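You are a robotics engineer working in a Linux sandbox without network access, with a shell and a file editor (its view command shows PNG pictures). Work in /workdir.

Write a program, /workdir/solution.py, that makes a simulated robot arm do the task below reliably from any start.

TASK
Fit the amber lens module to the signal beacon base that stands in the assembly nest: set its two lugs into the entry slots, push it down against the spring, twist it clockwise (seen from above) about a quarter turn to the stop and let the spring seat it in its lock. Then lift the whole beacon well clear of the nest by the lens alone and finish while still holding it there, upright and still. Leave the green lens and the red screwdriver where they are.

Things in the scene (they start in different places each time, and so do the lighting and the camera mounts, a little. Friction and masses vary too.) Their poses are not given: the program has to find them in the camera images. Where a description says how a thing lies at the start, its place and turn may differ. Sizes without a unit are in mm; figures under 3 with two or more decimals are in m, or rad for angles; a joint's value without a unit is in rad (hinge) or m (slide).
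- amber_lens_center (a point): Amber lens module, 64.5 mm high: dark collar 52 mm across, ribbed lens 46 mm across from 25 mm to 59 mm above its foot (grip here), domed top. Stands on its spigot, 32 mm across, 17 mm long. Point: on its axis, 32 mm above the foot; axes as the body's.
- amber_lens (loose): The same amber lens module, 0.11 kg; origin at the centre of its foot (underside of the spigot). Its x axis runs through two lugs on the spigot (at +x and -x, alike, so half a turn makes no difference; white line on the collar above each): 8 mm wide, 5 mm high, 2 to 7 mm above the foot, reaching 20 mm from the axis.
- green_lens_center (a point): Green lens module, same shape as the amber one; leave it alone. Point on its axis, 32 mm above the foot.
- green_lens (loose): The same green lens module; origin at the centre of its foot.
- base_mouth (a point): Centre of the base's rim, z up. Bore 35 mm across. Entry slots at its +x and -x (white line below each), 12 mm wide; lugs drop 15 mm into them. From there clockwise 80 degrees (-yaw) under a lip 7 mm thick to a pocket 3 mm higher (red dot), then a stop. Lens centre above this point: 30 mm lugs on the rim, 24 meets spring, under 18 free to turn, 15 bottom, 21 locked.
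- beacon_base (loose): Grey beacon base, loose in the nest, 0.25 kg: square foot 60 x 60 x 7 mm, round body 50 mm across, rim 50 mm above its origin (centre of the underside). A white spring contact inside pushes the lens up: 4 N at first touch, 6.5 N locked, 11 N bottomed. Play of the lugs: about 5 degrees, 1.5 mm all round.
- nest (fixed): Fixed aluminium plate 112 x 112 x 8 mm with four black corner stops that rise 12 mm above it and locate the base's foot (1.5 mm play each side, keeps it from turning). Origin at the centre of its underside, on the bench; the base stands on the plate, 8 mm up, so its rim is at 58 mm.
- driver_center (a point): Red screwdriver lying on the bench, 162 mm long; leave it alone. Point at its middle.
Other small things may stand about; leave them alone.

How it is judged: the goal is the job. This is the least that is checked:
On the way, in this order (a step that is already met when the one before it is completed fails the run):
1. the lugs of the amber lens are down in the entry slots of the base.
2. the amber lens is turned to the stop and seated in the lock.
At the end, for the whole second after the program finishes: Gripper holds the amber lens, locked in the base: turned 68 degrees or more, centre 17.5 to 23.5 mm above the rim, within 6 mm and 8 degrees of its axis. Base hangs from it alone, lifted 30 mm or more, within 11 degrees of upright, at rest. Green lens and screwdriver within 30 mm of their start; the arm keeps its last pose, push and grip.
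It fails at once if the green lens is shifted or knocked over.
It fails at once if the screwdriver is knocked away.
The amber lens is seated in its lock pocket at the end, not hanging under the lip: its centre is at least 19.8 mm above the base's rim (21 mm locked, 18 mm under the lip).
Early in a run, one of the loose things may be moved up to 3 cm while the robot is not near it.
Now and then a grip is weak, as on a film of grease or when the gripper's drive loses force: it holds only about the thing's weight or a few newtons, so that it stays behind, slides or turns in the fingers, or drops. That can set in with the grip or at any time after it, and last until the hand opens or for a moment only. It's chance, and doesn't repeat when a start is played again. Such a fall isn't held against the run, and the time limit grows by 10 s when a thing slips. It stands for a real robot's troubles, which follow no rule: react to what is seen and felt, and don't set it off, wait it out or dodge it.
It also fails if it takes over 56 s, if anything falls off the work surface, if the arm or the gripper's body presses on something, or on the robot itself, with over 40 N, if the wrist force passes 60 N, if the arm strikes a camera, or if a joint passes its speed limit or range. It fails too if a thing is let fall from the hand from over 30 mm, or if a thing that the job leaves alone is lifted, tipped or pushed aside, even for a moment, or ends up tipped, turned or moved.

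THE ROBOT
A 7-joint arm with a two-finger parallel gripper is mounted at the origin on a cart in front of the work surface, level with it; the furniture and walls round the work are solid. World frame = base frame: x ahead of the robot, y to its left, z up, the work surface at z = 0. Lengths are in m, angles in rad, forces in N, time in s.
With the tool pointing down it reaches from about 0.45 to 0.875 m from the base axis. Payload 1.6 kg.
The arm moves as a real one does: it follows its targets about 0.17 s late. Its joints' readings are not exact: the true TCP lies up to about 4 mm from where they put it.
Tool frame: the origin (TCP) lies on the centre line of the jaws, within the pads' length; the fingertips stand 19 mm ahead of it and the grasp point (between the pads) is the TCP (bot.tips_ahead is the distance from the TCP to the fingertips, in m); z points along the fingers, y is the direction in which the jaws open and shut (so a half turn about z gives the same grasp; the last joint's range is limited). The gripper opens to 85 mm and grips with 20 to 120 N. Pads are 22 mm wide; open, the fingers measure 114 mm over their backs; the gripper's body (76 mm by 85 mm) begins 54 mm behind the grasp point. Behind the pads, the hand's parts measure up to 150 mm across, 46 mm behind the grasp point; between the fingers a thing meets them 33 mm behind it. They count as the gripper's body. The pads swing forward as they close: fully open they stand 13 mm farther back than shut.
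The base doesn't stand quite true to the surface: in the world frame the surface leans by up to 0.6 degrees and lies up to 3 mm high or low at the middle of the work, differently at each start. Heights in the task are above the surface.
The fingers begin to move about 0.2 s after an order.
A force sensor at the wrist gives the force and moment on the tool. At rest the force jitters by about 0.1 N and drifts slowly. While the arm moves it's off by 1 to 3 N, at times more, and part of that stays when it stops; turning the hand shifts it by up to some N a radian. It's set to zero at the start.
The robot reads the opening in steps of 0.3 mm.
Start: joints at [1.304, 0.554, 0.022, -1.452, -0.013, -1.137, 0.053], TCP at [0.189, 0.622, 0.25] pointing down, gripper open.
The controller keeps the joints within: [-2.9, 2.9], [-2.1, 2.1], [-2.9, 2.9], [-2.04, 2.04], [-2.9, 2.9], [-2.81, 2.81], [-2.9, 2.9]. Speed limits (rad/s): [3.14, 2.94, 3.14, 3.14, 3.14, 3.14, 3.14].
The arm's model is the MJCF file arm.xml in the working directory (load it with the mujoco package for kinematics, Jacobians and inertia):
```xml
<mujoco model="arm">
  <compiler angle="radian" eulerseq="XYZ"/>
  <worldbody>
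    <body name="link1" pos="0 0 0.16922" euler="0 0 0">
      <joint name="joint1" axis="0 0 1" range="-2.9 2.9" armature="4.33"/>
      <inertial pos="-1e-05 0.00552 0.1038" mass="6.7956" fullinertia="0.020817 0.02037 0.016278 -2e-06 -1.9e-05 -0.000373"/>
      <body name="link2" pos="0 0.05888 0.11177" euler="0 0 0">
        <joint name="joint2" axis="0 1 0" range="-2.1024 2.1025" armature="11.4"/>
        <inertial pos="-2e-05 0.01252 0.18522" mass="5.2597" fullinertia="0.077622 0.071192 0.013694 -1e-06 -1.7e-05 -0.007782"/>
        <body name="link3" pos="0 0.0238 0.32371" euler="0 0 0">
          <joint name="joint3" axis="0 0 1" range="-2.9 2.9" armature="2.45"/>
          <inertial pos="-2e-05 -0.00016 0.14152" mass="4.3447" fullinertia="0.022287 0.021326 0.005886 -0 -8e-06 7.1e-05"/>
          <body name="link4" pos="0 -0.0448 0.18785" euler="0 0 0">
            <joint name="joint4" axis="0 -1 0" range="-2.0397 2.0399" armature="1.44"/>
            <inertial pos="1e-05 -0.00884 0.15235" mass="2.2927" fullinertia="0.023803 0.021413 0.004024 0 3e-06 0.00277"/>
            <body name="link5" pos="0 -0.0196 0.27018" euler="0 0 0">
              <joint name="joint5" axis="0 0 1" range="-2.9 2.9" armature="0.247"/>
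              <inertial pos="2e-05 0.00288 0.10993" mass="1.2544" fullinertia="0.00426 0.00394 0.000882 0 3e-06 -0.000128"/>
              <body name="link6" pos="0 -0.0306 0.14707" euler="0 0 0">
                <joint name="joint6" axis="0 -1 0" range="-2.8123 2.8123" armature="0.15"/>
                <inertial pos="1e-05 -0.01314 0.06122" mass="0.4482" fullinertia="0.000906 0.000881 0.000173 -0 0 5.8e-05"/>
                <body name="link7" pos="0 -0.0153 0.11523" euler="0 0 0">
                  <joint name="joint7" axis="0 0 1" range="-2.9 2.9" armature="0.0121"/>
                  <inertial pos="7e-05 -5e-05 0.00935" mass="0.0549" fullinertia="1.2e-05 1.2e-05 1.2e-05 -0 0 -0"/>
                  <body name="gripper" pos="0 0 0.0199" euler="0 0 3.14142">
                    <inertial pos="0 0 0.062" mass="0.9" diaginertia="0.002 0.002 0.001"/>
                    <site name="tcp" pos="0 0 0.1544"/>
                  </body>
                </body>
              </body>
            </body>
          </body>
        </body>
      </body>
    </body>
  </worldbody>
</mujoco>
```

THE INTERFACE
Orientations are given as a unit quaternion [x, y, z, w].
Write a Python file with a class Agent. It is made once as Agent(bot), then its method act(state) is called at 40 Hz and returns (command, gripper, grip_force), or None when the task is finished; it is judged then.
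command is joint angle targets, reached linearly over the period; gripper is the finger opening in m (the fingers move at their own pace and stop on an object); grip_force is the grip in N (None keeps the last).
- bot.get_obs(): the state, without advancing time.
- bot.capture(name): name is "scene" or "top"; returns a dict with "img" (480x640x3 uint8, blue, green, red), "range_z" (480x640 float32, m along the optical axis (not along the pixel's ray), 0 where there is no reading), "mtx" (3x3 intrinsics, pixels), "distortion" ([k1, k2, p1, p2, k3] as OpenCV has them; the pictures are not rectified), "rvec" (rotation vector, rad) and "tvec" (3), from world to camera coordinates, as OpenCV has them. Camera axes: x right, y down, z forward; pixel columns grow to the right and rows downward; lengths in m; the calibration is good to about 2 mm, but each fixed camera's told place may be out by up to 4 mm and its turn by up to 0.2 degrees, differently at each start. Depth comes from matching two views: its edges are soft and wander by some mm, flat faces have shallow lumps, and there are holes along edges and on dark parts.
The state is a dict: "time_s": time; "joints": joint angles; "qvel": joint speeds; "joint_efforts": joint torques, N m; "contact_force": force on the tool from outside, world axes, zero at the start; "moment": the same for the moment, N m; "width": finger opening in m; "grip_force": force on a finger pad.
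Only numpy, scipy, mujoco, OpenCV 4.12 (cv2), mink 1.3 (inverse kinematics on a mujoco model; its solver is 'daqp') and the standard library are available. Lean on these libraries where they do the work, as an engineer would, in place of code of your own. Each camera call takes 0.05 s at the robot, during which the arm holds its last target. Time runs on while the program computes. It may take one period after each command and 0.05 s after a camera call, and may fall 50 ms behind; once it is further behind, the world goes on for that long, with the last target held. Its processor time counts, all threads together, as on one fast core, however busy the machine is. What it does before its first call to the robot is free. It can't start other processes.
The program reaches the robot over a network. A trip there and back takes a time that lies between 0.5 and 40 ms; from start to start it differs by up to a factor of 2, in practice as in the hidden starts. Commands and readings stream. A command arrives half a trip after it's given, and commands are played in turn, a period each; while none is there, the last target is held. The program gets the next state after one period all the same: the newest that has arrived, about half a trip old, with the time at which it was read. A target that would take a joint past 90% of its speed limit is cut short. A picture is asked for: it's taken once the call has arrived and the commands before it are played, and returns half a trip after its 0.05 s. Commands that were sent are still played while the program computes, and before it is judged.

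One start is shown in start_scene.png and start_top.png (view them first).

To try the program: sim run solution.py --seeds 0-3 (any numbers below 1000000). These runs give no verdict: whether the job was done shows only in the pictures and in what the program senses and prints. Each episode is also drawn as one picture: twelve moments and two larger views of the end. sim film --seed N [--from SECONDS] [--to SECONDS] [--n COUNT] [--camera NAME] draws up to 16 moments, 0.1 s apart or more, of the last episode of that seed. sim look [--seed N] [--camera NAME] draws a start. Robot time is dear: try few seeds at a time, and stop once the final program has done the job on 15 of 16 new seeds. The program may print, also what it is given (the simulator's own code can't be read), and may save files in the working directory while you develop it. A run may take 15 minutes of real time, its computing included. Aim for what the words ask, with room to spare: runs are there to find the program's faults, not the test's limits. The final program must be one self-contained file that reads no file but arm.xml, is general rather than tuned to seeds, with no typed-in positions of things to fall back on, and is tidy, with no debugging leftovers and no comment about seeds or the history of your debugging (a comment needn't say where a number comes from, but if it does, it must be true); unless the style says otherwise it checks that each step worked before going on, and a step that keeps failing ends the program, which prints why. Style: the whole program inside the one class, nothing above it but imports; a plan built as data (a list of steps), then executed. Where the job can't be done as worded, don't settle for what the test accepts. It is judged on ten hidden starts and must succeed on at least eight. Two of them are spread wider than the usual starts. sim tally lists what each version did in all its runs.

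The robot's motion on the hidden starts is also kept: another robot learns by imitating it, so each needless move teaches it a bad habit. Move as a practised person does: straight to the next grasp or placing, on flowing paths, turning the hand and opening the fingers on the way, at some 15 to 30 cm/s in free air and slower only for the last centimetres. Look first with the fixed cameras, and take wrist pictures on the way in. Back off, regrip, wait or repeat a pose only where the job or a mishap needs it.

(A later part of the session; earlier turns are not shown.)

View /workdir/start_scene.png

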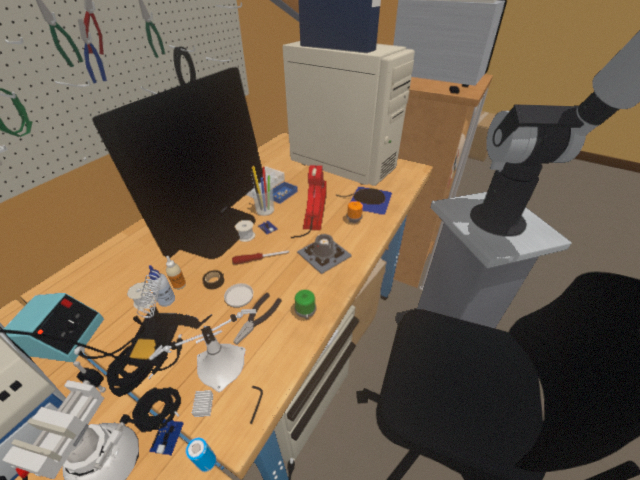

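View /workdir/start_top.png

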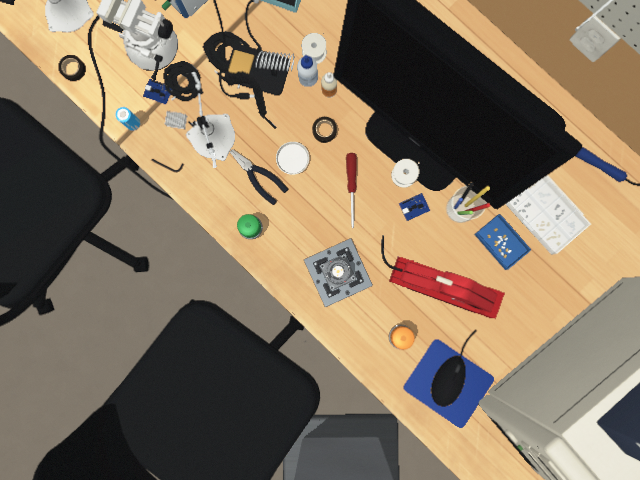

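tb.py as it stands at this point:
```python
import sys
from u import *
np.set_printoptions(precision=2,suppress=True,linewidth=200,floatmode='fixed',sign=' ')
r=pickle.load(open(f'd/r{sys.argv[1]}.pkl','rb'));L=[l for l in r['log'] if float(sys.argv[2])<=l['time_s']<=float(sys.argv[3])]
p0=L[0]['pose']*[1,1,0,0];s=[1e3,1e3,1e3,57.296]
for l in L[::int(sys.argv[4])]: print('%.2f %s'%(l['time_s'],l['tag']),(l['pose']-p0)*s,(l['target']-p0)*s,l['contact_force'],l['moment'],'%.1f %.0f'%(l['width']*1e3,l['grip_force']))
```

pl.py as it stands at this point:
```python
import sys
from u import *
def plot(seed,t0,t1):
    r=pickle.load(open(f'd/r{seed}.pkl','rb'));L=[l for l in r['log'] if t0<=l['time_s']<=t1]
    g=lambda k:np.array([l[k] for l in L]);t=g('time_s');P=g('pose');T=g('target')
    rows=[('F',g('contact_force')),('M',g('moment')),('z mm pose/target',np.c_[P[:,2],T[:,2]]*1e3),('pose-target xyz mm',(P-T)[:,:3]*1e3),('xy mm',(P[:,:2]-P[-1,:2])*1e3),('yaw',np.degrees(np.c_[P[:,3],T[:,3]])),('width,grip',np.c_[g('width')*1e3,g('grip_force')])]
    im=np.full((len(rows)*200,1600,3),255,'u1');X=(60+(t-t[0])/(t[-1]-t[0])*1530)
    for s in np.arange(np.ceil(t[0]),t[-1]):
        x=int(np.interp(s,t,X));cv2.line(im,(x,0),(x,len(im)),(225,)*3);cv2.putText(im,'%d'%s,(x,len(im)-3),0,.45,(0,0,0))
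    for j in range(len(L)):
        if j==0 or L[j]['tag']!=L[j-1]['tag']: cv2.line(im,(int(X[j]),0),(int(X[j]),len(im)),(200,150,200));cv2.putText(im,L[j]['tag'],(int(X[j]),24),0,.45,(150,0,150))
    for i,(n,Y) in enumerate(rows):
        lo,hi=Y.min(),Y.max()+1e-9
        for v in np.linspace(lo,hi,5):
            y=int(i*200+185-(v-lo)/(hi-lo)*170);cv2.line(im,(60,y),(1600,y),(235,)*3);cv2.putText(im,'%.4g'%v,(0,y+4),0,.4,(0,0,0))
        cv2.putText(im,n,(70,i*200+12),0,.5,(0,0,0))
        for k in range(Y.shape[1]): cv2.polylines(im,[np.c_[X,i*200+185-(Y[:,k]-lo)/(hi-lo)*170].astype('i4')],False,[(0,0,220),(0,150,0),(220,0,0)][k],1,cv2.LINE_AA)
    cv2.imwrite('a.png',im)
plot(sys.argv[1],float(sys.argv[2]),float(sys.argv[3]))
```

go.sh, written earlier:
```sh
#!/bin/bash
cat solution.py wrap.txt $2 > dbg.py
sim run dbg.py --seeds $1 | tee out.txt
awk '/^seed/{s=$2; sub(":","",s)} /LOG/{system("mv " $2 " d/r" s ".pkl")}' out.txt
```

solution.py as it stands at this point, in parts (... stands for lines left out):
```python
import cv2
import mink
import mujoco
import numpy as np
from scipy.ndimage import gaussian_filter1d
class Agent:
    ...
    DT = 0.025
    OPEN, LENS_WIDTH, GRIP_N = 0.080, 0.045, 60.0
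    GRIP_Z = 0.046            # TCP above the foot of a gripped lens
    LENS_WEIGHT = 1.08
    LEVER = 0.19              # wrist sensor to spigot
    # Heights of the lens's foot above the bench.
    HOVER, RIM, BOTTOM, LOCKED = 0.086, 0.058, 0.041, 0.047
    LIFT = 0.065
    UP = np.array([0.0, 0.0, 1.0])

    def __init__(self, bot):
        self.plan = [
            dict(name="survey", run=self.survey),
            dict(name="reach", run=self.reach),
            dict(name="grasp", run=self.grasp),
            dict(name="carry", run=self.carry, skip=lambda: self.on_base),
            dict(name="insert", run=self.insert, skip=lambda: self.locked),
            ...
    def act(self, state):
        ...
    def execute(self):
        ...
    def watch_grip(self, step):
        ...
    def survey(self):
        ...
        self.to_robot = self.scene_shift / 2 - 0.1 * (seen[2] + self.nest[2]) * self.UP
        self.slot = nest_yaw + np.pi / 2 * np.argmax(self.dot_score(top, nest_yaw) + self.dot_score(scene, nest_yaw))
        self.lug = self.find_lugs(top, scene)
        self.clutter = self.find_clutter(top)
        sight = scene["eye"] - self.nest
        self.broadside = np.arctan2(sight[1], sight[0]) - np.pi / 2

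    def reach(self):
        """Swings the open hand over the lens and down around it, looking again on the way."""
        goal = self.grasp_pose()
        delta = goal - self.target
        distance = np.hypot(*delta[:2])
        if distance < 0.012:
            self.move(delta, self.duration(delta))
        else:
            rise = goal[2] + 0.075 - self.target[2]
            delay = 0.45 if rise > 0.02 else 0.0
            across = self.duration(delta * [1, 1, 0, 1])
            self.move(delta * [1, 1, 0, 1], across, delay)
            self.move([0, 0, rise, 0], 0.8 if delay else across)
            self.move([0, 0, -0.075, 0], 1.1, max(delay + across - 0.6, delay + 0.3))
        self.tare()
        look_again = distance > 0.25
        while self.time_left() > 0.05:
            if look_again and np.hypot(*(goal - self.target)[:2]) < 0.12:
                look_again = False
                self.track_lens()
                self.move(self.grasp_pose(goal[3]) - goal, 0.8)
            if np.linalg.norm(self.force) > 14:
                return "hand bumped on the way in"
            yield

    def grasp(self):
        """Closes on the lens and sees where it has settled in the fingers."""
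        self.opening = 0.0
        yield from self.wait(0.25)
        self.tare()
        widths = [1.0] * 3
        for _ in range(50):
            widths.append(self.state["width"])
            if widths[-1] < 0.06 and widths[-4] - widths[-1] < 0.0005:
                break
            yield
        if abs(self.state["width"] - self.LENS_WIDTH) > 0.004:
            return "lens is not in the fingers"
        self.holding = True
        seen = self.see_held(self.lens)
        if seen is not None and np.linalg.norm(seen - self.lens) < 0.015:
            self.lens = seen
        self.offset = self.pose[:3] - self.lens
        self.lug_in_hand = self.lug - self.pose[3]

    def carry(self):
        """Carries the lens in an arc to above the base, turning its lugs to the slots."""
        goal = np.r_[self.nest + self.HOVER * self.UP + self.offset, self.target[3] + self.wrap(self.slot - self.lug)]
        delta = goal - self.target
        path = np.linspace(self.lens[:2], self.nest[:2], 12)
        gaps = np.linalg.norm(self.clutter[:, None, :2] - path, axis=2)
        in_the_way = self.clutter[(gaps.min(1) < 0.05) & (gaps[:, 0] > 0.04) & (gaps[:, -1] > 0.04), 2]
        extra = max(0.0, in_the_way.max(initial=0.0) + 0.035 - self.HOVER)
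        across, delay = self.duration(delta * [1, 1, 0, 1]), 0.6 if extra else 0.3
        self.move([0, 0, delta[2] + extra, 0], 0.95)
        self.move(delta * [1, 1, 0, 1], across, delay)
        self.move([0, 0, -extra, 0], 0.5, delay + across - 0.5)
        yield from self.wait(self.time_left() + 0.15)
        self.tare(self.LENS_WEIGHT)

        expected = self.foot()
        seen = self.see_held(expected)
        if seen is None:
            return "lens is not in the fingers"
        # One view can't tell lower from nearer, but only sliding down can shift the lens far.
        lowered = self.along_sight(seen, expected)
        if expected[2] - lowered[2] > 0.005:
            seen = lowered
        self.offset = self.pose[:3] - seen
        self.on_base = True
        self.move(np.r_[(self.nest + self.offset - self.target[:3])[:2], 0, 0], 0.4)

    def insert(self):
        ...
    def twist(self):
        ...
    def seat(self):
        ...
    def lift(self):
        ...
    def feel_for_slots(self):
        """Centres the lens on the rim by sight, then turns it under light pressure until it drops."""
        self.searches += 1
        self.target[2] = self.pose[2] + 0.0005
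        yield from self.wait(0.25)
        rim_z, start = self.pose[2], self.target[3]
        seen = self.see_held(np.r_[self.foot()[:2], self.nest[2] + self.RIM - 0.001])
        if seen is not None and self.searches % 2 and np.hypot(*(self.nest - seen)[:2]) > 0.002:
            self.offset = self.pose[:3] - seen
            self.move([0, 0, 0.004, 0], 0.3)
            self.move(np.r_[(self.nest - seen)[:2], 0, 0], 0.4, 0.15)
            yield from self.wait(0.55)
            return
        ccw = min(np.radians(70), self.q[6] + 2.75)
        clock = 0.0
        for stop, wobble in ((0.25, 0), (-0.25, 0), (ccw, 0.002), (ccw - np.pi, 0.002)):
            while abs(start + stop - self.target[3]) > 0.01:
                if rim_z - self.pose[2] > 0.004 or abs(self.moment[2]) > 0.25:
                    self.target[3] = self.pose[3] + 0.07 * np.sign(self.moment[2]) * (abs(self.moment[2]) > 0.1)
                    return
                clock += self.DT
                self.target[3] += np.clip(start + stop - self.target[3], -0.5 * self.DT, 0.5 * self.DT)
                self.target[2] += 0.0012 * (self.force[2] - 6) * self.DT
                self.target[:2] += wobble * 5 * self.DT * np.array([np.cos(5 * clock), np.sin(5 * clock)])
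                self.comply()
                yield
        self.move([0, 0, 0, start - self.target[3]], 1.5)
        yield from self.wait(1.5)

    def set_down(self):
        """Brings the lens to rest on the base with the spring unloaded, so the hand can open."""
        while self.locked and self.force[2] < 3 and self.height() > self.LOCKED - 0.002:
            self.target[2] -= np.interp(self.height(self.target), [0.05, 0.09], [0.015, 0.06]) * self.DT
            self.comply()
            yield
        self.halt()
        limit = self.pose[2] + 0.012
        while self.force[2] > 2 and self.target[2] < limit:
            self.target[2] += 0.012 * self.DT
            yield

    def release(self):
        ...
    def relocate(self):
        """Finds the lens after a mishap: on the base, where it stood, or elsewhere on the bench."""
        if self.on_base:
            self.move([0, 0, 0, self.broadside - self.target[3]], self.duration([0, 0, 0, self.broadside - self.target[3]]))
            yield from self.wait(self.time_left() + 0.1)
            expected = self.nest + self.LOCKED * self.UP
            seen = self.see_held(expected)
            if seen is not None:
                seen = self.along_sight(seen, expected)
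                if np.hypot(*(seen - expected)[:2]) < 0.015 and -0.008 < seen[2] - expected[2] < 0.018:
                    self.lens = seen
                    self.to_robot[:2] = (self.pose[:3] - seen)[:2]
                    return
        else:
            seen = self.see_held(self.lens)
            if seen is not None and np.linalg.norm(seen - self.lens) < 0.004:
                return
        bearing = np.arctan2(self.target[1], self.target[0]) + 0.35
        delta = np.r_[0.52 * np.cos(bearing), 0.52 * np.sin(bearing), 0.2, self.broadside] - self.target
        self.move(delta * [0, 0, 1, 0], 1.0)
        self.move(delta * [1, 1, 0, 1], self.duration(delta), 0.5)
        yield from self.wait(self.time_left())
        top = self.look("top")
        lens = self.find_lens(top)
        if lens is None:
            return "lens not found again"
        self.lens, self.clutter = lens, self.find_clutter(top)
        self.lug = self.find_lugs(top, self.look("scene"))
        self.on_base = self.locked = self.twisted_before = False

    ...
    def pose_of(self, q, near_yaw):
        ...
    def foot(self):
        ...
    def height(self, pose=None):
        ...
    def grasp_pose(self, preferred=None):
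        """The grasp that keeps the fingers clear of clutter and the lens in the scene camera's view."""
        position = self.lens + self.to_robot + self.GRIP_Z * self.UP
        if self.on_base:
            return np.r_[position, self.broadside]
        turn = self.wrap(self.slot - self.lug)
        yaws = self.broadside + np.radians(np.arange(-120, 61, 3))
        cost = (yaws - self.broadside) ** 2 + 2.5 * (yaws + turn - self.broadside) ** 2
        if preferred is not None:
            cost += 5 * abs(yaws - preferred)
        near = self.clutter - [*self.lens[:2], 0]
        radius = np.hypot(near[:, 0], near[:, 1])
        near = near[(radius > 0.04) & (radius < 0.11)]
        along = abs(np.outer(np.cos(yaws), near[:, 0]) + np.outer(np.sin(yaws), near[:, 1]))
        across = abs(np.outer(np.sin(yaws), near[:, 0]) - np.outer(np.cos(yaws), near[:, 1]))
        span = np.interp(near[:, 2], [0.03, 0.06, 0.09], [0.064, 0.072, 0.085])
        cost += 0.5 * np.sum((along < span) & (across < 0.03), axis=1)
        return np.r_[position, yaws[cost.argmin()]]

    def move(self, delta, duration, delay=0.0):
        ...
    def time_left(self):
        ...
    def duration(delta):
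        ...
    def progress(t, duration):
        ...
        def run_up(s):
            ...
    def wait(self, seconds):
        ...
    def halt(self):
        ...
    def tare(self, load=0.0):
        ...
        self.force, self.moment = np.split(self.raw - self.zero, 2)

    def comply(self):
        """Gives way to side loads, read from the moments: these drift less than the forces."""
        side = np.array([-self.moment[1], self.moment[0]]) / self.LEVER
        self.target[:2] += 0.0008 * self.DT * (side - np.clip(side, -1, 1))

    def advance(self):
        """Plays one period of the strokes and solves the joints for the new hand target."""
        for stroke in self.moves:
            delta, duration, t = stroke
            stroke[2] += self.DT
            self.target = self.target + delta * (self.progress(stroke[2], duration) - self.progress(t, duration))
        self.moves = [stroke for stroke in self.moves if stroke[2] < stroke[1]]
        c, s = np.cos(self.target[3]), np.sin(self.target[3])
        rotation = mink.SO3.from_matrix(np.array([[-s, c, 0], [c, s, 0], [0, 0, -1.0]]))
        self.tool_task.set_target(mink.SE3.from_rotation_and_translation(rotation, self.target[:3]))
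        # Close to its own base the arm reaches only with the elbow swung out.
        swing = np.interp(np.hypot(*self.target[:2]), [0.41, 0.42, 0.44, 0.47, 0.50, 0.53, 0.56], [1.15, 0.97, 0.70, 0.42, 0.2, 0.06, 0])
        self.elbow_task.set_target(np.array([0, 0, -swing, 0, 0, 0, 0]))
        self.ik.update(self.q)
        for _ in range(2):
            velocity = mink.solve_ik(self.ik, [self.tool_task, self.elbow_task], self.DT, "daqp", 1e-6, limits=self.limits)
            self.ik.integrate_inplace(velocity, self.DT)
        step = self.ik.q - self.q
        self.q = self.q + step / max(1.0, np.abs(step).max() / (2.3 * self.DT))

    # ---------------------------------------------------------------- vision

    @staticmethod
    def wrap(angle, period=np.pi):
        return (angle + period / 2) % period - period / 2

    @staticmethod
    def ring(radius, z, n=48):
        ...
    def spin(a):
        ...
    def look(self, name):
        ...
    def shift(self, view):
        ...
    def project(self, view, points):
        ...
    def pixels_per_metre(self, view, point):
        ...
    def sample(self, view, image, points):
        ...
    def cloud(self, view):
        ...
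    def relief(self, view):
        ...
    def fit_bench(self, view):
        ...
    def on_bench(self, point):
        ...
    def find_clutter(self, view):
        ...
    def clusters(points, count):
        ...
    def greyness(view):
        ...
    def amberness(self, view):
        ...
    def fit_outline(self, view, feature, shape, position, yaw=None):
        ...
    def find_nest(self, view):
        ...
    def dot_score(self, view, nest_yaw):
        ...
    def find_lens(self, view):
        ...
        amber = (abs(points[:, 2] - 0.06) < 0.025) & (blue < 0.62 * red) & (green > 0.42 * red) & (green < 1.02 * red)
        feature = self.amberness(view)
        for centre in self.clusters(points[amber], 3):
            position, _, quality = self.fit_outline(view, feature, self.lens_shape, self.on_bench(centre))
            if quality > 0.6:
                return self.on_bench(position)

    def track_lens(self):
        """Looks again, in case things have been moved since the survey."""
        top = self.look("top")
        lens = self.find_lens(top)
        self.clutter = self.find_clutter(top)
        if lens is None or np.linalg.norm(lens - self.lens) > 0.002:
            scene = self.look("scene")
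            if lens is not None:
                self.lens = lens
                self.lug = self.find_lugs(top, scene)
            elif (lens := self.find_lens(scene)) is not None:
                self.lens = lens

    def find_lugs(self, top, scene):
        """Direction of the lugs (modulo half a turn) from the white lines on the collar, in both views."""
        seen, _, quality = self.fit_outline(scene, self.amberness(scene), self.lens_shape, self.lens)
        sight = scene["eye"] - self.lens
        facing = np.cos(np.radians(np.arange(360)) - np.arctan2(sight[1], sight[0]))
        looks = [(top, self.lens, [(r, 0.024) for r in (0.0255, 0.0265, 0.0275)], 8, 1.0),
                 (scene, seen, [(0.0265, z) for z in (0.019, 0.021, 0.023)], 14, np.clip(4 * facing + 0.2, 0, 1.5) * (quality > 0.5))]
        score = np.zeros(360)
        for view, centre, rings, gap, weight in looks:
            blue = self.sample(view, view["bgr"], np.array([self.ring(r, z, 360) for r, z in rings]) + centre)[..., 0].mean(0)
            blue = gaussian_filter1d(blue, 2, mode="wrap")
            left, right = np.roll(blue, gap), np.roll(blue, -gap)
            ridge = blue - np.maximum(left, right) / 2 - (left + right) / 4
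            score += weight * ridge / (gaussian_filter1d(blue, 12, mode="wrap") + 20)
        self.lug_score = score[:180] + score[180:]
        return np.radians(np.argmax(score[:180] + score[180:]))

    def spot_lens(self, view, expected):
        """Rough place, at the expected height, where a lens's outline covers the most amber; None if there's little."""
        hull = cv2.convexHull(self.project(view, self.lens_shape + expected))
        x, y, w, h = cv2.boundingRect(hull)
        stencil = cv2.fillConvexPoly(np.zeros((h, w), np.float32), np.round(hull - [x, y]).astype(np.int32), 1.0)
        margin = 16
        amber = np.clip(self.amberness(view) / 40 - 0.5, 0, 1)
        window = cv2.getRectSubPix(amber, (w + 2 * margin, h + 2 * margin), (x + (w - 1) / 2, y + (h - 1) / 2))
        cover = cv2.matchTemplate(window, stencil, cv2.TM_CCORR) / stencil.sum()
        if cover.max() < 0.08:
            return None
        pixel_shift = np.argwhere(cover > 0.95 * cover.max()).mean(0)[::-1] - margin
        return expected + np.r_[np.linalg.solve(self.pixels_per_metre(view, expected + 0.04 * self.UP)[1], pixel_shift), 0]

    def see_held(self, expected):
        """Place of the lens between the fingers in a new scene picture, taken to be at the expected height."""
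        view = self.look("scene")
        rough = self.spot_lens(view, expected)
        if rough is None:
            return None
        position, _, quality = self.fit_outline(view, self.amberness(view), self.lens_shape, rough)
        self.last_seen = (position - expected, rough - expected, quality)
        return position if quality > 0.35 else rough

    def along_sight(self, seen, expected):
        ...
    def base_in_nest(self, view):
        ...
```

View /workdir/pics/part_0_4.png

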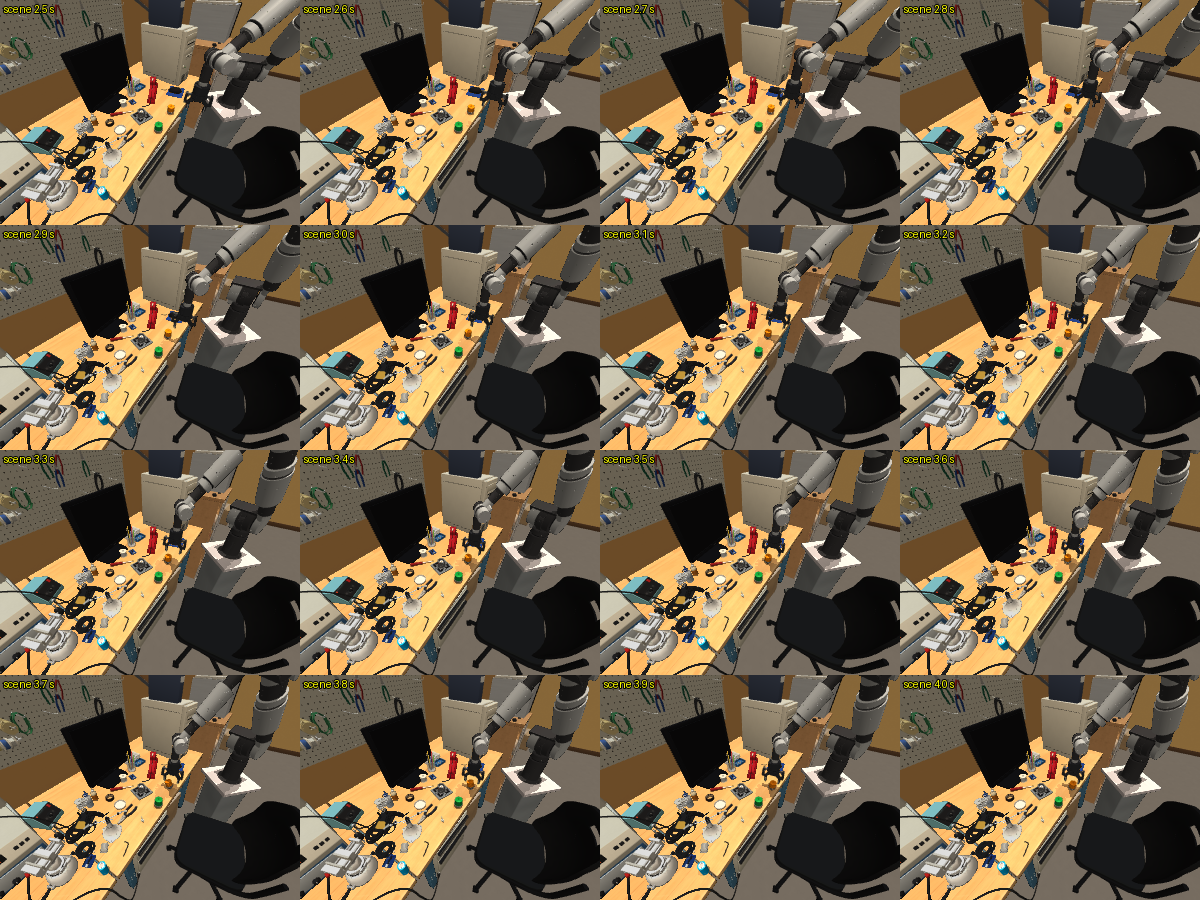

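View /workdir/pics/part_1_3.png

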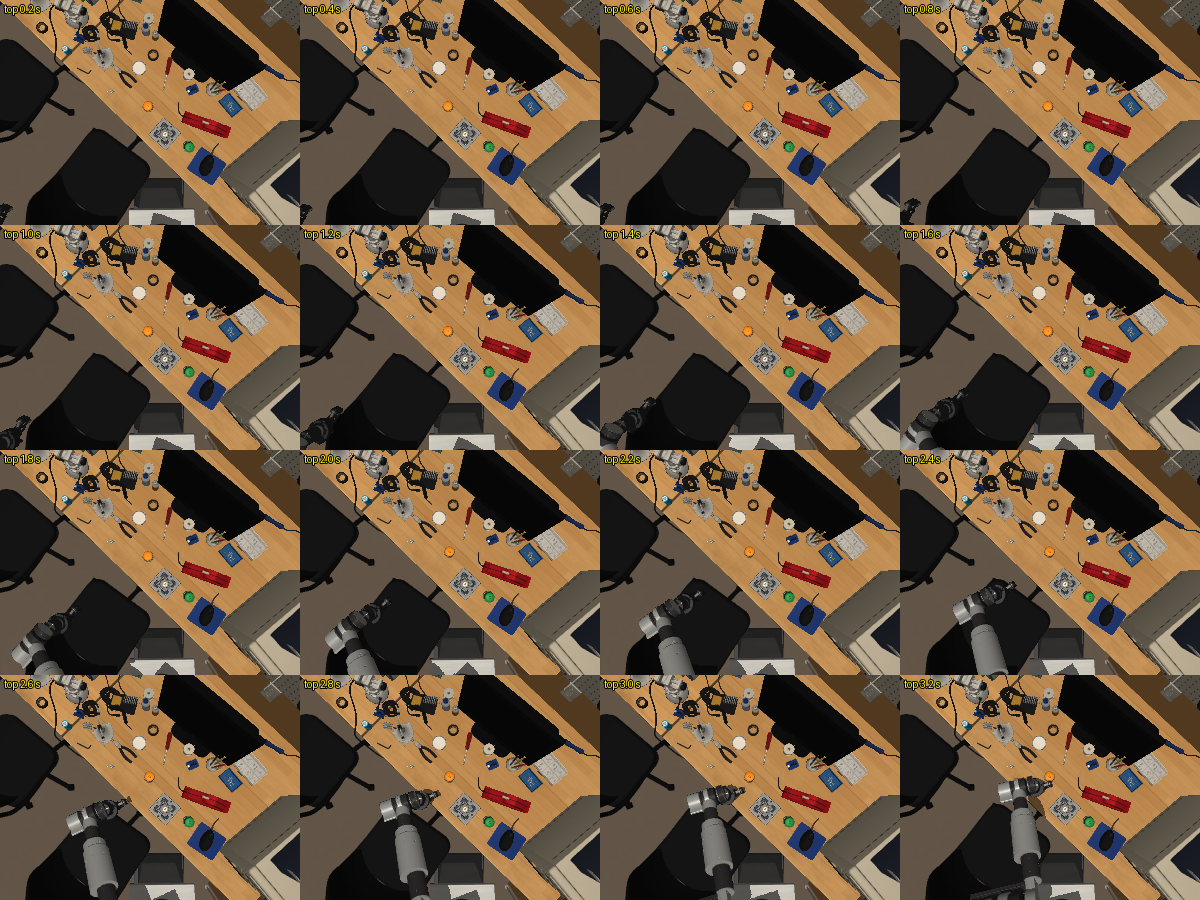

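```bash
cd /workdir; python3 tb.py 6 7.5 10.4 3; python3 pl.py 3 6.8 22
```

View /workdir/a.png

```text
7.52 insert [  0.00   0.00 112.63 -42.92] [ -0.26   0.01 108.77 -42.91] [ 0.86 -1.14 -1.37] [-0.05 -0.02  0.02] 44.6 61
7.59 insert [ -0.16  -0.02 110.74 -42.93] [ -0.26   0.01 107.72 -42.91] [ 0.42 -1.03 -0.78] [-0.03 -0.02  0.04] 44.6 61
7.67 insert [ -0.17  -0.01 109.46 -42.93] [ -0.26   0.01 106.67 -42.91] [ 1.09 -0.58 -0.87] [-0.03 -0.02  0.03] 44.6 61
7.74 insert [ -0.14   0.03 108.43 -42.93] [ -0.26   0.01 105.62 -42.91] [ 1.08 -0.39 -0.78] [-0.01 -0.04  0.02] 44.6 61
7.82 insert [ -0.15   0.06 107.40 -42.92] [ -0.26   0.01 104.57 -42.91] [ 0.94 -0.56 -0.93] [-0.03 -0.03  0.02] 44.6 61
7.89 insert [ -0.15   0.08 106.35 -42.92] [ -0.26   0.01 103.41 -42.91] [ 0.51 -0.34 -0.21] [-0.05 -0.07  0.03] 44.6 61
7.97 insert [  0.27   0.10 105.49 -42.92] [ -0.26   0.01 102.12 -42.91] [ 1.05 -1.70  5.43] [-0.18 -0.01  0.03] 44.6 62
8.10 feel for slots [  0.68   0.03 104.83 -42.90] [  0.16   0.02 105.44 -42.91] [-1.20 -2.82 18.59] [-0.17  0.51  0.05] 44.6 63
8.18 feel for slots [  0.82  -0.03 104.66 -42.89] [  0.16   0.02 105.44 -42.91] [-0.34 -3.17 16.92] [-0.26  0.31  0.03] 44.6 63
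8.25 feel for slots [  0.82  -0.03 104.73 -42.89] [  0.16   0.02 105.44 -42.91] [ 0.50 -3.02 12.30] [-0.32  0.13  0.04] 44.6 62
8.32 feel for slots [  0.73  -0.03 104.94 -42.89] [  0.16   0.02 105.46 -42.91] [ 1.09 -2.87  9.67] [-0.32 -0.07  0.04] 44.6 62
8.46 feel for slots [  0.72  -0.02 104.98 -42.89] [  0.16   0.02 106.23 -42.91] [ 1.33 -2.59  9.03] [-0.27 -0.09  0.03] 44.6 62
8.53 feel for slots [  0.70  -0.02 105.01 -42.89] [  0.16   0.02 108.09 -42.91] [ 1.38 -2.34  8.01] [-0.24 -0.13  0.02] 44.6 62
8.61 feel for slots [  0.56  -0.01 105.27 -42.89] [  0.00  -0.28 109.32 -42.91] [ 2.14 -1.39  3.20] [-0.15 -0.32 -0.01] 44.6 61
8.68 feel for slots [ -0.27  -0.10 105.89 -42.89] [ -0.48  -1.18 109.44 -42.91] [ 0.92 -0.66 -0.46] [-0.07 -0.10  0.02] 44.6 61
8.76 feel for slots [ -0.83  -0.18 106.97 -42.89] [ -1.09  -2.32 109.44 -42.91] [ 0.59 -0.75 -0.62] [-0.04 -0.02  0.01] 44.6 61
8.83 feel for slots [ -0.72  -0.16 108.13 -42.83] [ -1.46  -3.02 109.44 -42.91] [ 0.62 -0.66 -0.81] [-0.04 -0.01  0.00] 44.6 61
8.91 feel for slots [ -0.51  -0.44 109.06 -42.77] [ -1.54  -3.16 109.44 -42.91] [ 0.68 -0.88 -0.82] [-0.01 -0.02  0.00] 44.6 61
8.98 insert [ -0.92  -1.27 109.41 -42.78] [ -1.54  -3.16 108.62 -42.91] [ 0.73 -0.23 -0.78] [-0.03 -0.03  0.03] 44.6 61
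9.06 insert [ -1.36  -2.02 109.39 -42.81] [ -1.54  -3.16 107.57 -42.91] [ 0.89 -0.62 -0.85] [-0.02 -0.04  0.05] 44.6 61
9.13 insert [ -1.65  -2.51 109.18 -42.83] [ -1.54  -3.16 106.52 -42.91] [ 0.71 -0.77 -1.36] [-0.03 -0.02  0.04] 44.6 61
9.21 insert [ -1.40  -2.76 108.93 -42.85] [ -1.54  -3.16 105.47 -42.91] [ 0.71 -1.07 -1.17] [-0.03 -0.02  0.01] 44.6 61
9.28 insert [ -1.27  -2.90 108.15 -42.86] [ -1.54  -3.16 104.42 -42.91] [ 0.79 -1.10 -1.13] [-0.04 -0.05  0.03] 44.6 61
9.36 insert [ -1.36  -2.94 106.86 -42.89] [ -1.54  -3.16 103.36 -42.91] [ 1.11 -1.24 -1.34] [-0.04 -0.00  0.02] 44.6 61
9.43 insert [ -1.03  -2.97 105.61 -42.89] [ -1.54  -3.16 102.20 -42.91] [ 2.26 -0.91  0.75] [-0.03 -0.26  0.02] 44.6 61
9.51 insert [ -0.51  -2.95 104.70 -42.90] [ -1.52  -3.16 100.91 -42.91] [ 2.63 -0.92  4.21] [-0.01 -0.40 -0.00] 44.6 62
9.58 insert [ -1.10  -3.03 103.33 -42.90] [ -1.51  -3.16  99.47 -42.91] [ 1.54 -0.54 -0.88] [-0.01 -0.16  0.04] 44.6 61
9.66 insert [ -1.18  -3.05 101.72 -42.90] [ -1.48  -3.16  97.97 -42.91] [ 2.78 -0.42 -0.83] [ 0.05 -0.38  0.02] 44.6 61
9.73 insert [ -1.18  -3.05 100.25 -42.90] [ -1.42  -3.16  96.47 -42.91] [ 1.98 -0.25 -0.77] [ 0.03 -0.40  0.02] 44.6 61
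9.81 insert [ -1.05  -3.03  98.96 -42.89] [ -1.39  -3.16  94.97 -42.91] [ 1.93  0.19  3.98] [ 0.16 -0.23  0.02] 44.6 61
9.88 insert [ -1.03  -3.02  97.73 -42.89] [ -1.39  -3.16  93.47 -42.91] [ 1.56  0.22  4.87] [ 0.13 -0.16 -0.00] 44.6 62
9.96 insert [ -1.02  -3.02  96.32 -42.89] [ -1.39  -3.16  91.97 -42.91] [ 0.86  0.42  5.84] [ 0.18 -0.12  0.02] 44.6 62
10.03 insert [ -1.00  -3.02  94.90 -42.89] [ -1.39  -3.15  90.57 -42.91] [ 1.39  0.75  7.11] [ 0.21 -0.06  0.01] 44.6 62
10.11 insert [ -0.99  -3.01  93.50 -42.89] [ -1.39  -3.14  89.44 -42.91] [ 0.65  0.88  8.61] [ 0.20 -0.00  0.01] 44.6 62
10.18 insert [ -0.97  -3.01  92.18 -42.89] [ -1.39  -3.13  88.53 -42.91] [ 0.61  0.46  9.67] [ 0.21  0.05  0.02] 44.6 62
10.26 insert [ -0.96  -3.01  91.02 -42.89] [ -1.39  -3.10  87.80 -42.91] [  0.76   0.41  10.21] [ 0.28  0.10  0.03] 44.6 62
10.39 twist [ -0.86  -2.97  90.43 -42.89] [ -1.46  -3.03  91.00 -43.18] [-2.65  1.74 28.13] [ 0.63  0.83  0.04] 44.6 64
```

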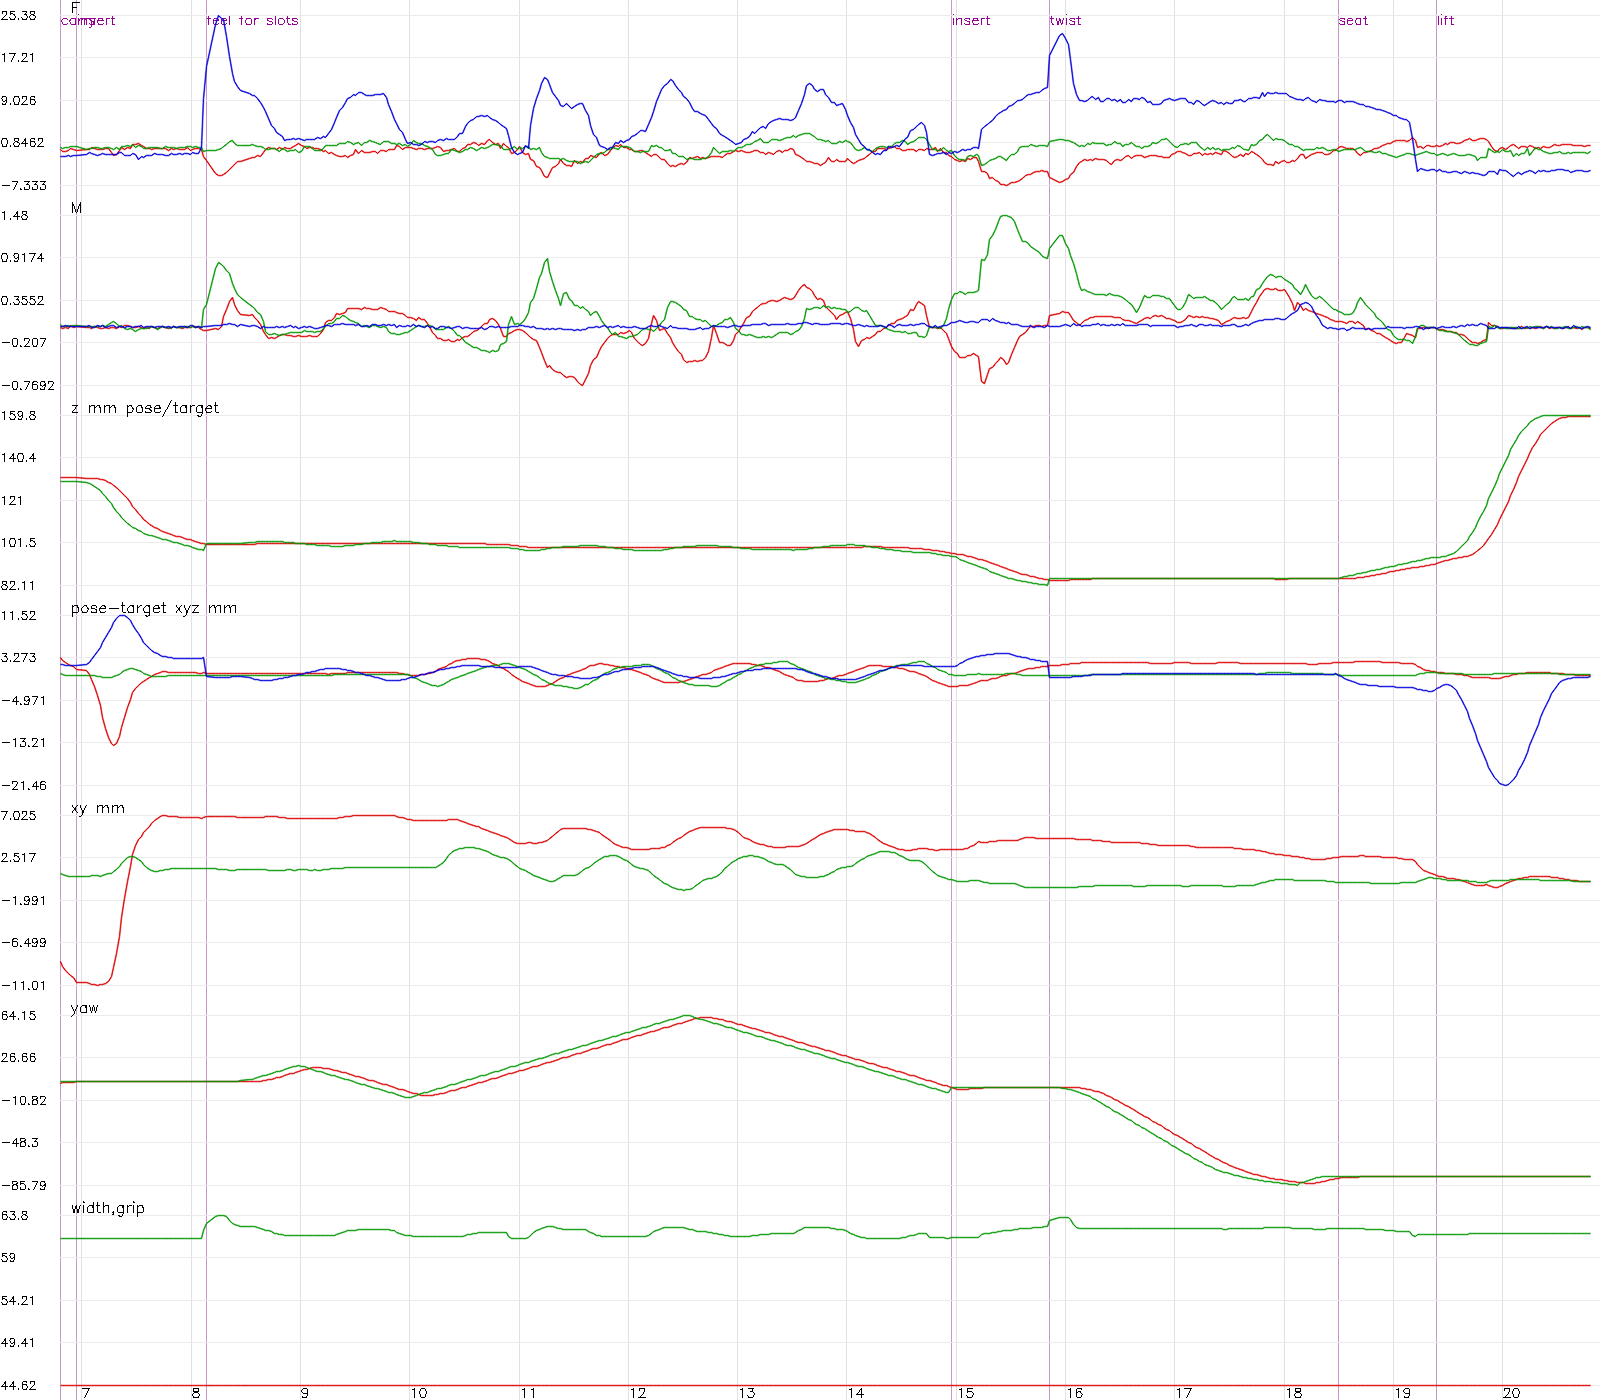

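```bash
cd /workdir; python3 - <<'E'
s=open('solution.py').read()
def rep(a,b):
    global s
    assert s.count(a)==1,a
    s=s.replace(a,b)
def between(a,b,new):
    global s
    i=s.index(a);j=s.index(b,i);s=s[:i]+new+s[j:]
between('    def reach(self):','    def grasp(self):','''    def reach(self):
        """Swings the open hand over the lens and down around it, following the lens if it is moved."""
        goal = self.grasp_pose()
        delta = goal - self.target
        looks = []
        if np.hypot(*delta[:2]) < 0.012:
            self.move(delta, self.duration(delta))
        else:
            rise = goal[2] + 0.08 - self.target[2]
            delay = 0.45 if rise > 0.02 else 0.0
            across = self.duration(delta * self.LEVEL)
            self.move(delta * self.LEVEL, across, delay)
            self.move([0, 0, rise, 0], 0.8 if delay else across)
            self.move([0, 0, -0.08, 0], 1.2, max(delay + across - 0.55, delay + 0.3))
            looks = ["top", "scene"] if np.hypot(*delta[:2]) > 0.25 else ["scene"]
        self.tare()
        while self.time_left() > 0.05:
            left = goal - self.target
            if looks[:1] == ["top"] and np.hypot(*left[:2]) < 0.11:
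                view = self.look(looks.pop(0))
                seen, self.clutter = self.find_lens(view), self.find_clutter(view)
                self.lens = self.lens if seen is None else seen
                goal, old = self.grasp_pose(goal[3]), goal
                self.move(goal - old, 0.8)
            elif looks == ["scene"] and left[2] > -0.055:
                seen = self.see_lens(self.look(looks.pop(0)), self.lens)
                if seen is not None and np.linalg.norm(seen - self.lens) > 0.007:
                    self.lens, self.moves = seen, []
                    goal = self.grasp_pose(goal[3])
                    delta = goal - self.target
                    self.move(delta * self.LEVEL, self.duration(delta * self.LEVEL))
                    self.move([0, 0, delta[2], 0], 0.9, self.time_left() - 0.25)
            if np.linalg.norm(self.force) > 14:
                return "hand bumped on the way in"
            yield

''')
rep('''"""Closes on the lens and sees where it has settled in the fingers."""''','''"""Closes the fingers, which must stop at the lens's width."""''')
rep('''        seen = self.see_held(self.lens)
        if seen is not None and np.linalg.norm(seen - self.lens) < 0.015:
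            self.lens = seen
''','')
rep('''        goal = np.r_[self.nest + self.HOVER * self.UP + self.offset, self.target[3] + self.wrap(self.slot - self.lug)]
''','''        goal = np.r_[self.nest + self.HOVER * self.UP + self.offset, self.target[3] + self.turn]
''')
rep('''        turn = self.wrap(self.slot - self.lug)
        yaws = self.broadside + np.radians(np.arange(-120, 61, 3))
        cost = (yaws - self.broadside) ** 2 + 2.5 * (yaws + turn - self.broadside) ** 2
''','''        # Candidates: every grasp yaw, with the two turns that bring the lugs to the slots.
        yaws = np.tile(self.broadside + np.radians(np.arange(-180, 121, 2)), 2)
        turns = np.repeat((self.slot - self.lug) % np.pi - np.array([0, np.pi]), len(yaws) // 2)
        cost = 0.1 * (yaws - self.broadside) ** 2 + 0.3 * turns ** 2 + 8 * abs(yaws + turns - self.broadside)
        q = self.q
        for share in np.linspace(0.1, 1, 10):
            q = self.solve(q, self.target + share * np.r_[position - self.target[:3], 0])
        cost += 100 * (abs(q[6] - (yaws - self.target[3])) > 2.75)
''')
rep('''        return np.r_[position, yaws[cost.argmin()]]''','''        self.turn = turns[cost.argmin()]
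        return np.r_[position, yaws[cost.argmin()]]''')
rep("cost += 5 * abs(yaws - preferred)","cost += 9 * abs(yaws - preferred)")
rep("cost += 0.5 * np.sum((along","cost += np.sum((along")
between("        c, s = np.cos(self.target[3])","    # ---------------------------------------------------------------- vision",'''        step = self.solve(self.q, self.target) - self.q
        self.q = self.q + step / max(1.0, np.abs(step).max() / (2.3 * self.DT))

    def solve(self, q, pose):
        """Joints near q for a hand pose."""
        c, s = np.cos(pose[3]), np.sin(pose[3])
        rotation = mink.SO3.from_matrix(np.array([[-s, c, 0], [c, s, 0], [0, 0, -1.0]]))
        self.tool_task.set_target(mink.SE3.from_rotation_and_translation(rotation, pose[:3]))
        # Close to its own base the arm reaches only with the elbow swung out.
        swing = np.interp(np.hypot(*pose[:2]), [0.41, 0.42, 0.44, 0.47, 0.50, 0.53, 0.56], [1.15, 0.97, 0.70, 0.42, 0.2, 0.06, 0])
        self.elbow_task.set_target(np.array([0, 0, -swing, 0, 0, 0, 0]))
        self.ik.update(q)
        for _ in range(2):
            velocity = mink.solve_ik(self.ik, [self.tool_task, self.elbow_task], self.DT, "daqp", 1e-6, limits=self.limits)
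            self.ik.integrate_inplace(velocity, self.DT)
        return self.ik.q

''')
between("    def track_lens(self):","    def find_lugs","")
rep('''    def see_held(self, expected):
        """Place of the lens between the fingers in a new scene picture, taken to be at the expected height."""
        view = self.look("scene")
''','''    def see_lens(self, view, expected):
        """Place of the upright lens in a scene picture, taken to be at the expected height."""
''')
s=s.replace("self.see_held(",'self.see_lens(self.look("scene"), ').replace("delta * [1, 1, 0, 1]","delta * self.LEVEL")
rep("    UP = np.array([0.0, 0.0, 1.0])\n","    UP = np.array([0.0, 0.0, 1.0])\n    LEVEL = np.array([1.0, 1.0, 0.0, 1.0])   # the horizontal part of a change of pose\n")
rep("margin = 16","margin = 20")
rep("lowered[2] > 0.005","lowered[2] > 0.007")
between("        ccw = min(","    def set_down",'''        for tick in range(100):
            if rim_z - self.pose[2] > 0.0013:
                break
            spiral = 0.0016 * self.DT * np.diff([k * np.exp(0.16j * k) for k in (tick, tick + 1)])[0]
            self.target[:2] += [spiral.real, spiral.imag]
            self.lean(6)
            yield
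        room = min(1.2, self.q[6] + 2.75)
        for stop in start + np.array([0.25, -0.25, room, room - np.pi]):
            while abs(stop - self.target[3]) > 0.01:
                if rim_z - self.pose[2] > 0.0035 or abs(self.moment[2]) > 0.25:
                    self.target[3] = self.pose[3] + np.clip(0.4 * self.moment[2], -0.07, 0.07)
                    return
                if self.force[2] > 2:
                    self.target[3] += np.clip(stop - self.target[3], -0.5 * self.DT, 0.5 * self.DT)
                self.lean(6)
                yield
        self.move([0, 0, 0.004, start - self.target[3]], 2.0)
        yield from self.wait(2.0)

''')
rep("> 0.002:\n            self.offset","> 0.0015:\n            self.offset")
rep('''    def advance(self):''','''    def lean(self, newtons):
        """Keeps a light downward pressure on the lens."""
        self.target[2] += 0.0006 * self.DT * (self.force[2] - newtons)
        self.comply()

    def advance(self):''')
open('solution.py','w').write(s)
s=open('wrap.txt').read()
s=s.replace("def see_held(s,e):","def see_lens(s,v,e):").replace("_Base.see_held(s,e)","_Base.see_lens(s,v,e);s._pics[-1].update(exp=e,seen=r)")
s=s.replace("    def twist(s):","""    def grasp(s):
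        r=yield from _Base.grasp(s)
        if r is None and not s.on_base: s.info=dict(pick=s.pose.copy(),lens=s.lens.copy());print('  grasp yaw %.0f turn %.0f broadside %.0f'%tuple(np.degrees([s.pose[3],s.turn,s.broadside])),s.lens)
        return r
    def twist(s):""")
open('wrap.txt','w').write(s)
E
cat > probe.txt <<'E'
_B2=Agent
class Agent(_B2):
    def twist(s):
        if not hasattr(s,'centre'):
            s.target[2]+=0.0015; c=s.target[:2].copy(); u=np.array([np.cos(s.slot),np.sin(s.slot)])
            for ax in (np.array([1.,0]),np.array([0,1.])):
                ends=[]
                for sg in (1,-1):
                    for k in range(200):
                        side=np.array([-s.moment[1],s.moment[0]])/s.LEVER
                        if k>20 and -side@ax*sg>11: break
                        s.target[:2]+=sg*ax*0.008*s.DT; yield
                    ends.append(s.pose[:2]@ax)
                c=c+ax*(np.mean(ends)-c@ax); print('  play',ends[0]-ends[1])
                s.move(np.r_[c-s.target[:2],0,0],0.5); yield from s.wait(0.7)
            s.centre=c; s.info['centre']=c; s.info['bottom']=s.bottom_z
            print('  TRUE-aim',np.round((c-(s.nest+s.offset)[:2])*1e3,1))
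            s.target[2]-=0.0015; yield from s.wait(0.3)
        return (yield from _B2.twist(s))
E
./go.sh 8-15 probe.txt | grep -v -e LOG -e drawn -e printed
```

```text
seed 8: ran (24.94 s, 0.05 s of it while the program computed)
  peaks (forces smoothed over 0.04 s; joint_speed as a share of its limit): {'wrist_N': 22.47, 'joint_speed': 0.3}
      lens [0.6686 0.2102 0.0017] nest [0.5842 0.0658 0.002 ] lug 119 slot 147 score 0.45 next 0.16
      3.2 reach seen (array([0. , 0.6]), array([ 0.8, -0.4]), 0.9) h -0.4
      grasp yaw -44 turn 28 broadside -16 [0.6837 0.213  0.0016]
      6.3 carry seen (array([ 0.4, -0.8]), array([-0.6, -2.7]), 0.88) h 87.4
      8.5 insert seen (array([-0.1, -0.2]), array([-0.2, -1.1]), 1.0) h 41.1
      play 0.008821023189305888
      play 0.009341927329876078
      TRUE-aim [0.3 0.6]
      twist 85.6 xy [-2.   2.1]
      rise 6.0
      end drop -4.6 Fz -3.3 in nest False
    Done: the beacon hangs from the locked lens.
seed 9: ran (24.92 s, 0.05 s of it while the program computed)
  peaks (forces smoothed over 0.04 s; joint_speed as a share of its limit): {'wrist_N': 20.19, 'joint_speed': 0.48}
      lens [0.6449 0.1919 0.0039] nest [0.6798 0.0116 0.0044] lug 97 slot 147 score 0.74 next 0.03
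      3.2 reach seen (array([-1.2, -0.1]), array([-2.7, -0.9]), 0.96) h -0.6
      grasp yaw -58 turn 50 broadside -8 [0.6634 0.1995 0.0038]
      6.3 carry seen (array([-0.1, -3.3]), array([-1. , -5.5]), 1.0) h 88.1
      8.5 insert seen (array([0., 1.]), array([-0.2, -1.2]), 1.0) h 41.7
      play 0.008950545509052943
      play 0.009134259039772224
      TRUE-aim [ 0.4 -0.7]
      twist 82.9 xy [0.  0.8]
      rise 5.9
      end drop -3.1 Fz -3.8 in nest False
    Done: the beacon hangs from the locked lens.
seed 10: ran (24.77 s)
  peaks (forces smoothed over 0.04 s; joint_speed as a share of its limit): {'wrist_N': 21.21, 'joint_speed': 0.3}
      lens [ 0.6134  0.1641 -0.0029] nest [ 0.614   0.0388 -0.0036] lug 127 slot 124 score 0.80 next 0.06
      3.1 reach seen (array([ 0.1, -0.5]), array([-0.8, -0.7]), 0.98) h 0.8
      grasp yaw -11 turn -3 broadside -13 [ 0.6134  0.1641 -0.0029]
      6.0 carry seen (array([-0.9, -0.3]), array([-1.1, -2.4]), 0.96) h 85.9
      8.2 insert seen (array([0.2, 0.6]), array([-0.6, -2.8]), 0.82) h 41.3
      play 0.008762852737068338
      play 0.008809374919720135
      TRUE-aim [ 0.4 -0.1]
      twist 84.3 xy [-0.6  1.7]
      rise 6.0
      end drop 0.4 Fz -3.3 in nest False
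    Done: the beacon hangs from the locked lens.
seed 11: ran (25.43 s, 0.05 s of it while the program computed)
  peaks (forces smoothed over 0.04 s; joint_speed as a share of its limit): {'wrist_N': 24.4, 'joint_speed': 0.5}
      lens [ 0.511  -0.0912 -0.0073] nest [ 0.5795  0.0558 -0.0079] lug 156 slot 113 score 0.60 next 0.04
      3.7 reach seen (array([-8.5, 25.1]), array([-9.3, 22.6]), 1.0) h 0.5
      grasp yaw 28 turn -43 broadside -16 [ 0.5025 -0.0661 -0.0073]
      7.4 carry seen (array([-4.6, -2.9]), array([-5.7, -5.1]), 1.0) h 87.1
      9.5 insert seen (array([0.4, 0.5]), array([-0.3, -1.1]), 0.96) h 41.9
      play 0.008405103793822533
      play 0.008263186930218144
      TRUE-aim [-0.1  0.4]
      twist 83.0 xy [0.3 0.7]
      rise 6.0
      end drop -0.4 Fz -3.1 in nest False
    Done: the beacon hangs from the locked lens.
seed 12: ran (37.58 s)
  peaks (forces smoothed over 0.04 s; joint_speed as a share of its limit): {'wrist_N': 36.6, 'joint_speed': 0.57}
      lens [ 0.4368 -0.091   0.0009] nest [0.5913 0.0496 0.002 ] lug 79 slot 119 score 0.13 next 0.09
      3.6 reach seen (array([ 0.2, -2.7]), array([0., 0.]), 0.36) h -1.3
      grasp yaw -57 turn 40 broadside -17 [ 0.4237 -0.0816  0.0007]
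      6.8 carry seen (array([-1.3, -0.4]), array([-1.4, -3.3]), 0.96) h 86.1
      8.2 insert seen (array([0.5, 0. ]), array([-0.7, -3.5]), 1.0) h 54.2
    8.2 s, insert: lens stands on the rim
      8.5 feel for slots seen (array([2.4, 6.2]), array([0.9, 2.8]), 0.94) h 57.0
      9.4 insert seen (array([-0.2, -0.4]), array([-1.2, -3.9]), 0.96) h 61.7
    9.4 s, insert: lens stands on the rim
      9.8 feel for slots seen (array([-1.8, -5.8]), array([-2.5, -9.1]), 0.97) h 57.0
      21.1 insert seen (array([-0.3, -0.6]), array([-1.2, -3.8]), 1.0) h 45.4
      play 0.007459380735017285
      play 0.007890972985049517
      TRUE-aim [1.3 5.2]
      twist 86.6 xy [-0.8  3.2]
      rise 6.0
      end drop 1.3 Fz -4.7 in nest False
    Done: the beacon hangs from the locked lens.
seed 13: ran (26.44 s, 0.11 s of it while the program computed)
  peaks (forces smoothed over 0.04 s; joint_speed as a share of its limit): {'wrist_N': 19.91, 'joint_speed': 0.35}
      lens [0.5456 0.058  0.0009] nest [0.6664 0.0332 0.0005] lug 80 slot 123 score 1.02 next 0.08
      3.4 reach seen (array([-0.8, -1.1]), array([-1.1, -1.5]), 0.89) h 0.4
      grasp yaw -54 turn 43 broadside -10 [0.5394 0.031  0.0009]
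      6.4 carry seen (array([-1.3, -0.5]), array([-2.1, -2.9]), 0.96) h 87.2
      9.4 insert seen (array([-0.7, -4.9]), array([-1.2, -5.9]), 0.99) h 36.4
      play 0.008444965782827496
      play 0.00846114711604709
      TRUE-aim [-0.6  8.3]
      twist 80.6 xy [ 3.9 -6.1]
      rise 5.4
      end drop -4.4 Fz -4.8 in nest False
    Done: the beacon hangs from the locked lens.
seed 14: ran (26.55 s, 0.12 s of it while the program computed)
  peaks (forces smoothed over 0.04 s; joint_speed as a share of its limit): {'wrist_N': 27.19, 'joint_speed': 0.44}
      lens [ 0.4385 -0.0199  0.0032] nest [ 0.5951 -0.0049  0.0037] lug 78 slot 151 score 0.57 next 0.08
      3.5 reach seen (array([-0.2, -0.8]), array([-2.3, -1.9]), 0.86) h -0.4
      grasp yaw -87 turn 73 broadside -15 [ 0.4595 -0.0254  0.0033]
      6.8 carry seen (array([-2.6, -2.2]), array([-3.4, -2.5]), 0.83) h 86.5
      8.1 insert seen (array([1.1, 2.6]), array([0., 0.]), 0.81) h 56.1
    8.1 s, insert: lens stands on the rim
      8.4 feel for slots seen (array([1.4, 3.7]), array([0.5, 0.5]), 0.82) h 57.0
      10.3 insert seen (array([0. , 0.3]), array([-1.3, -0.6]), 0.94) h 42.8
      play 0.008758415787977425
      play 0.008687366994689763
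      TRUE-aim [0.2 0.2]
      twist 82.9 xy [-2.3  2.5]
      rise 5.9
      end drop -1.8 Fz -4.4 in nest False
    Done: the beacon hangs from the locked lens.
seed 15: ran (25.86 s, 0.07 s of it while the program computed)
  peaks (forces smoothed over 0.04 s; joint_speed as a share of its limit): {'wrist_N': 19.79, 'joint_speed': 0.43}
      lens [0.5309 0.009  0.0019] nest [0.668  0.0157 0.0019] lug 20 slot 113 score 0.62 next 0.10
      3.5 reach seen (array([-0.5,  1.1]), array([-0.6, -0.6]), 0.92) h 0.1
      grasp yaw -101 turn 93 broadside -7 [0.5309 0.009  0.0019]
      7.1 carry seen (array([-2.7, -0.1]), array([-2.8, -1.6]), 0.98) h 87.3
      9.2 insert seen (array([0.1, 0.6]), array([-1.6, -1.8]), 0.97) h 42.4
      play 0.008546830152347473
      play 0.009378901675441096
      TRUE-aim [ 1.4 -0.8]
      twist 84.3 xy [-2.2  2.9]
      rise 5.7
      end drop -1.5 Fz -4.4 in nest False
    Done: the beacon hangs from the locked lens.
8 run
```

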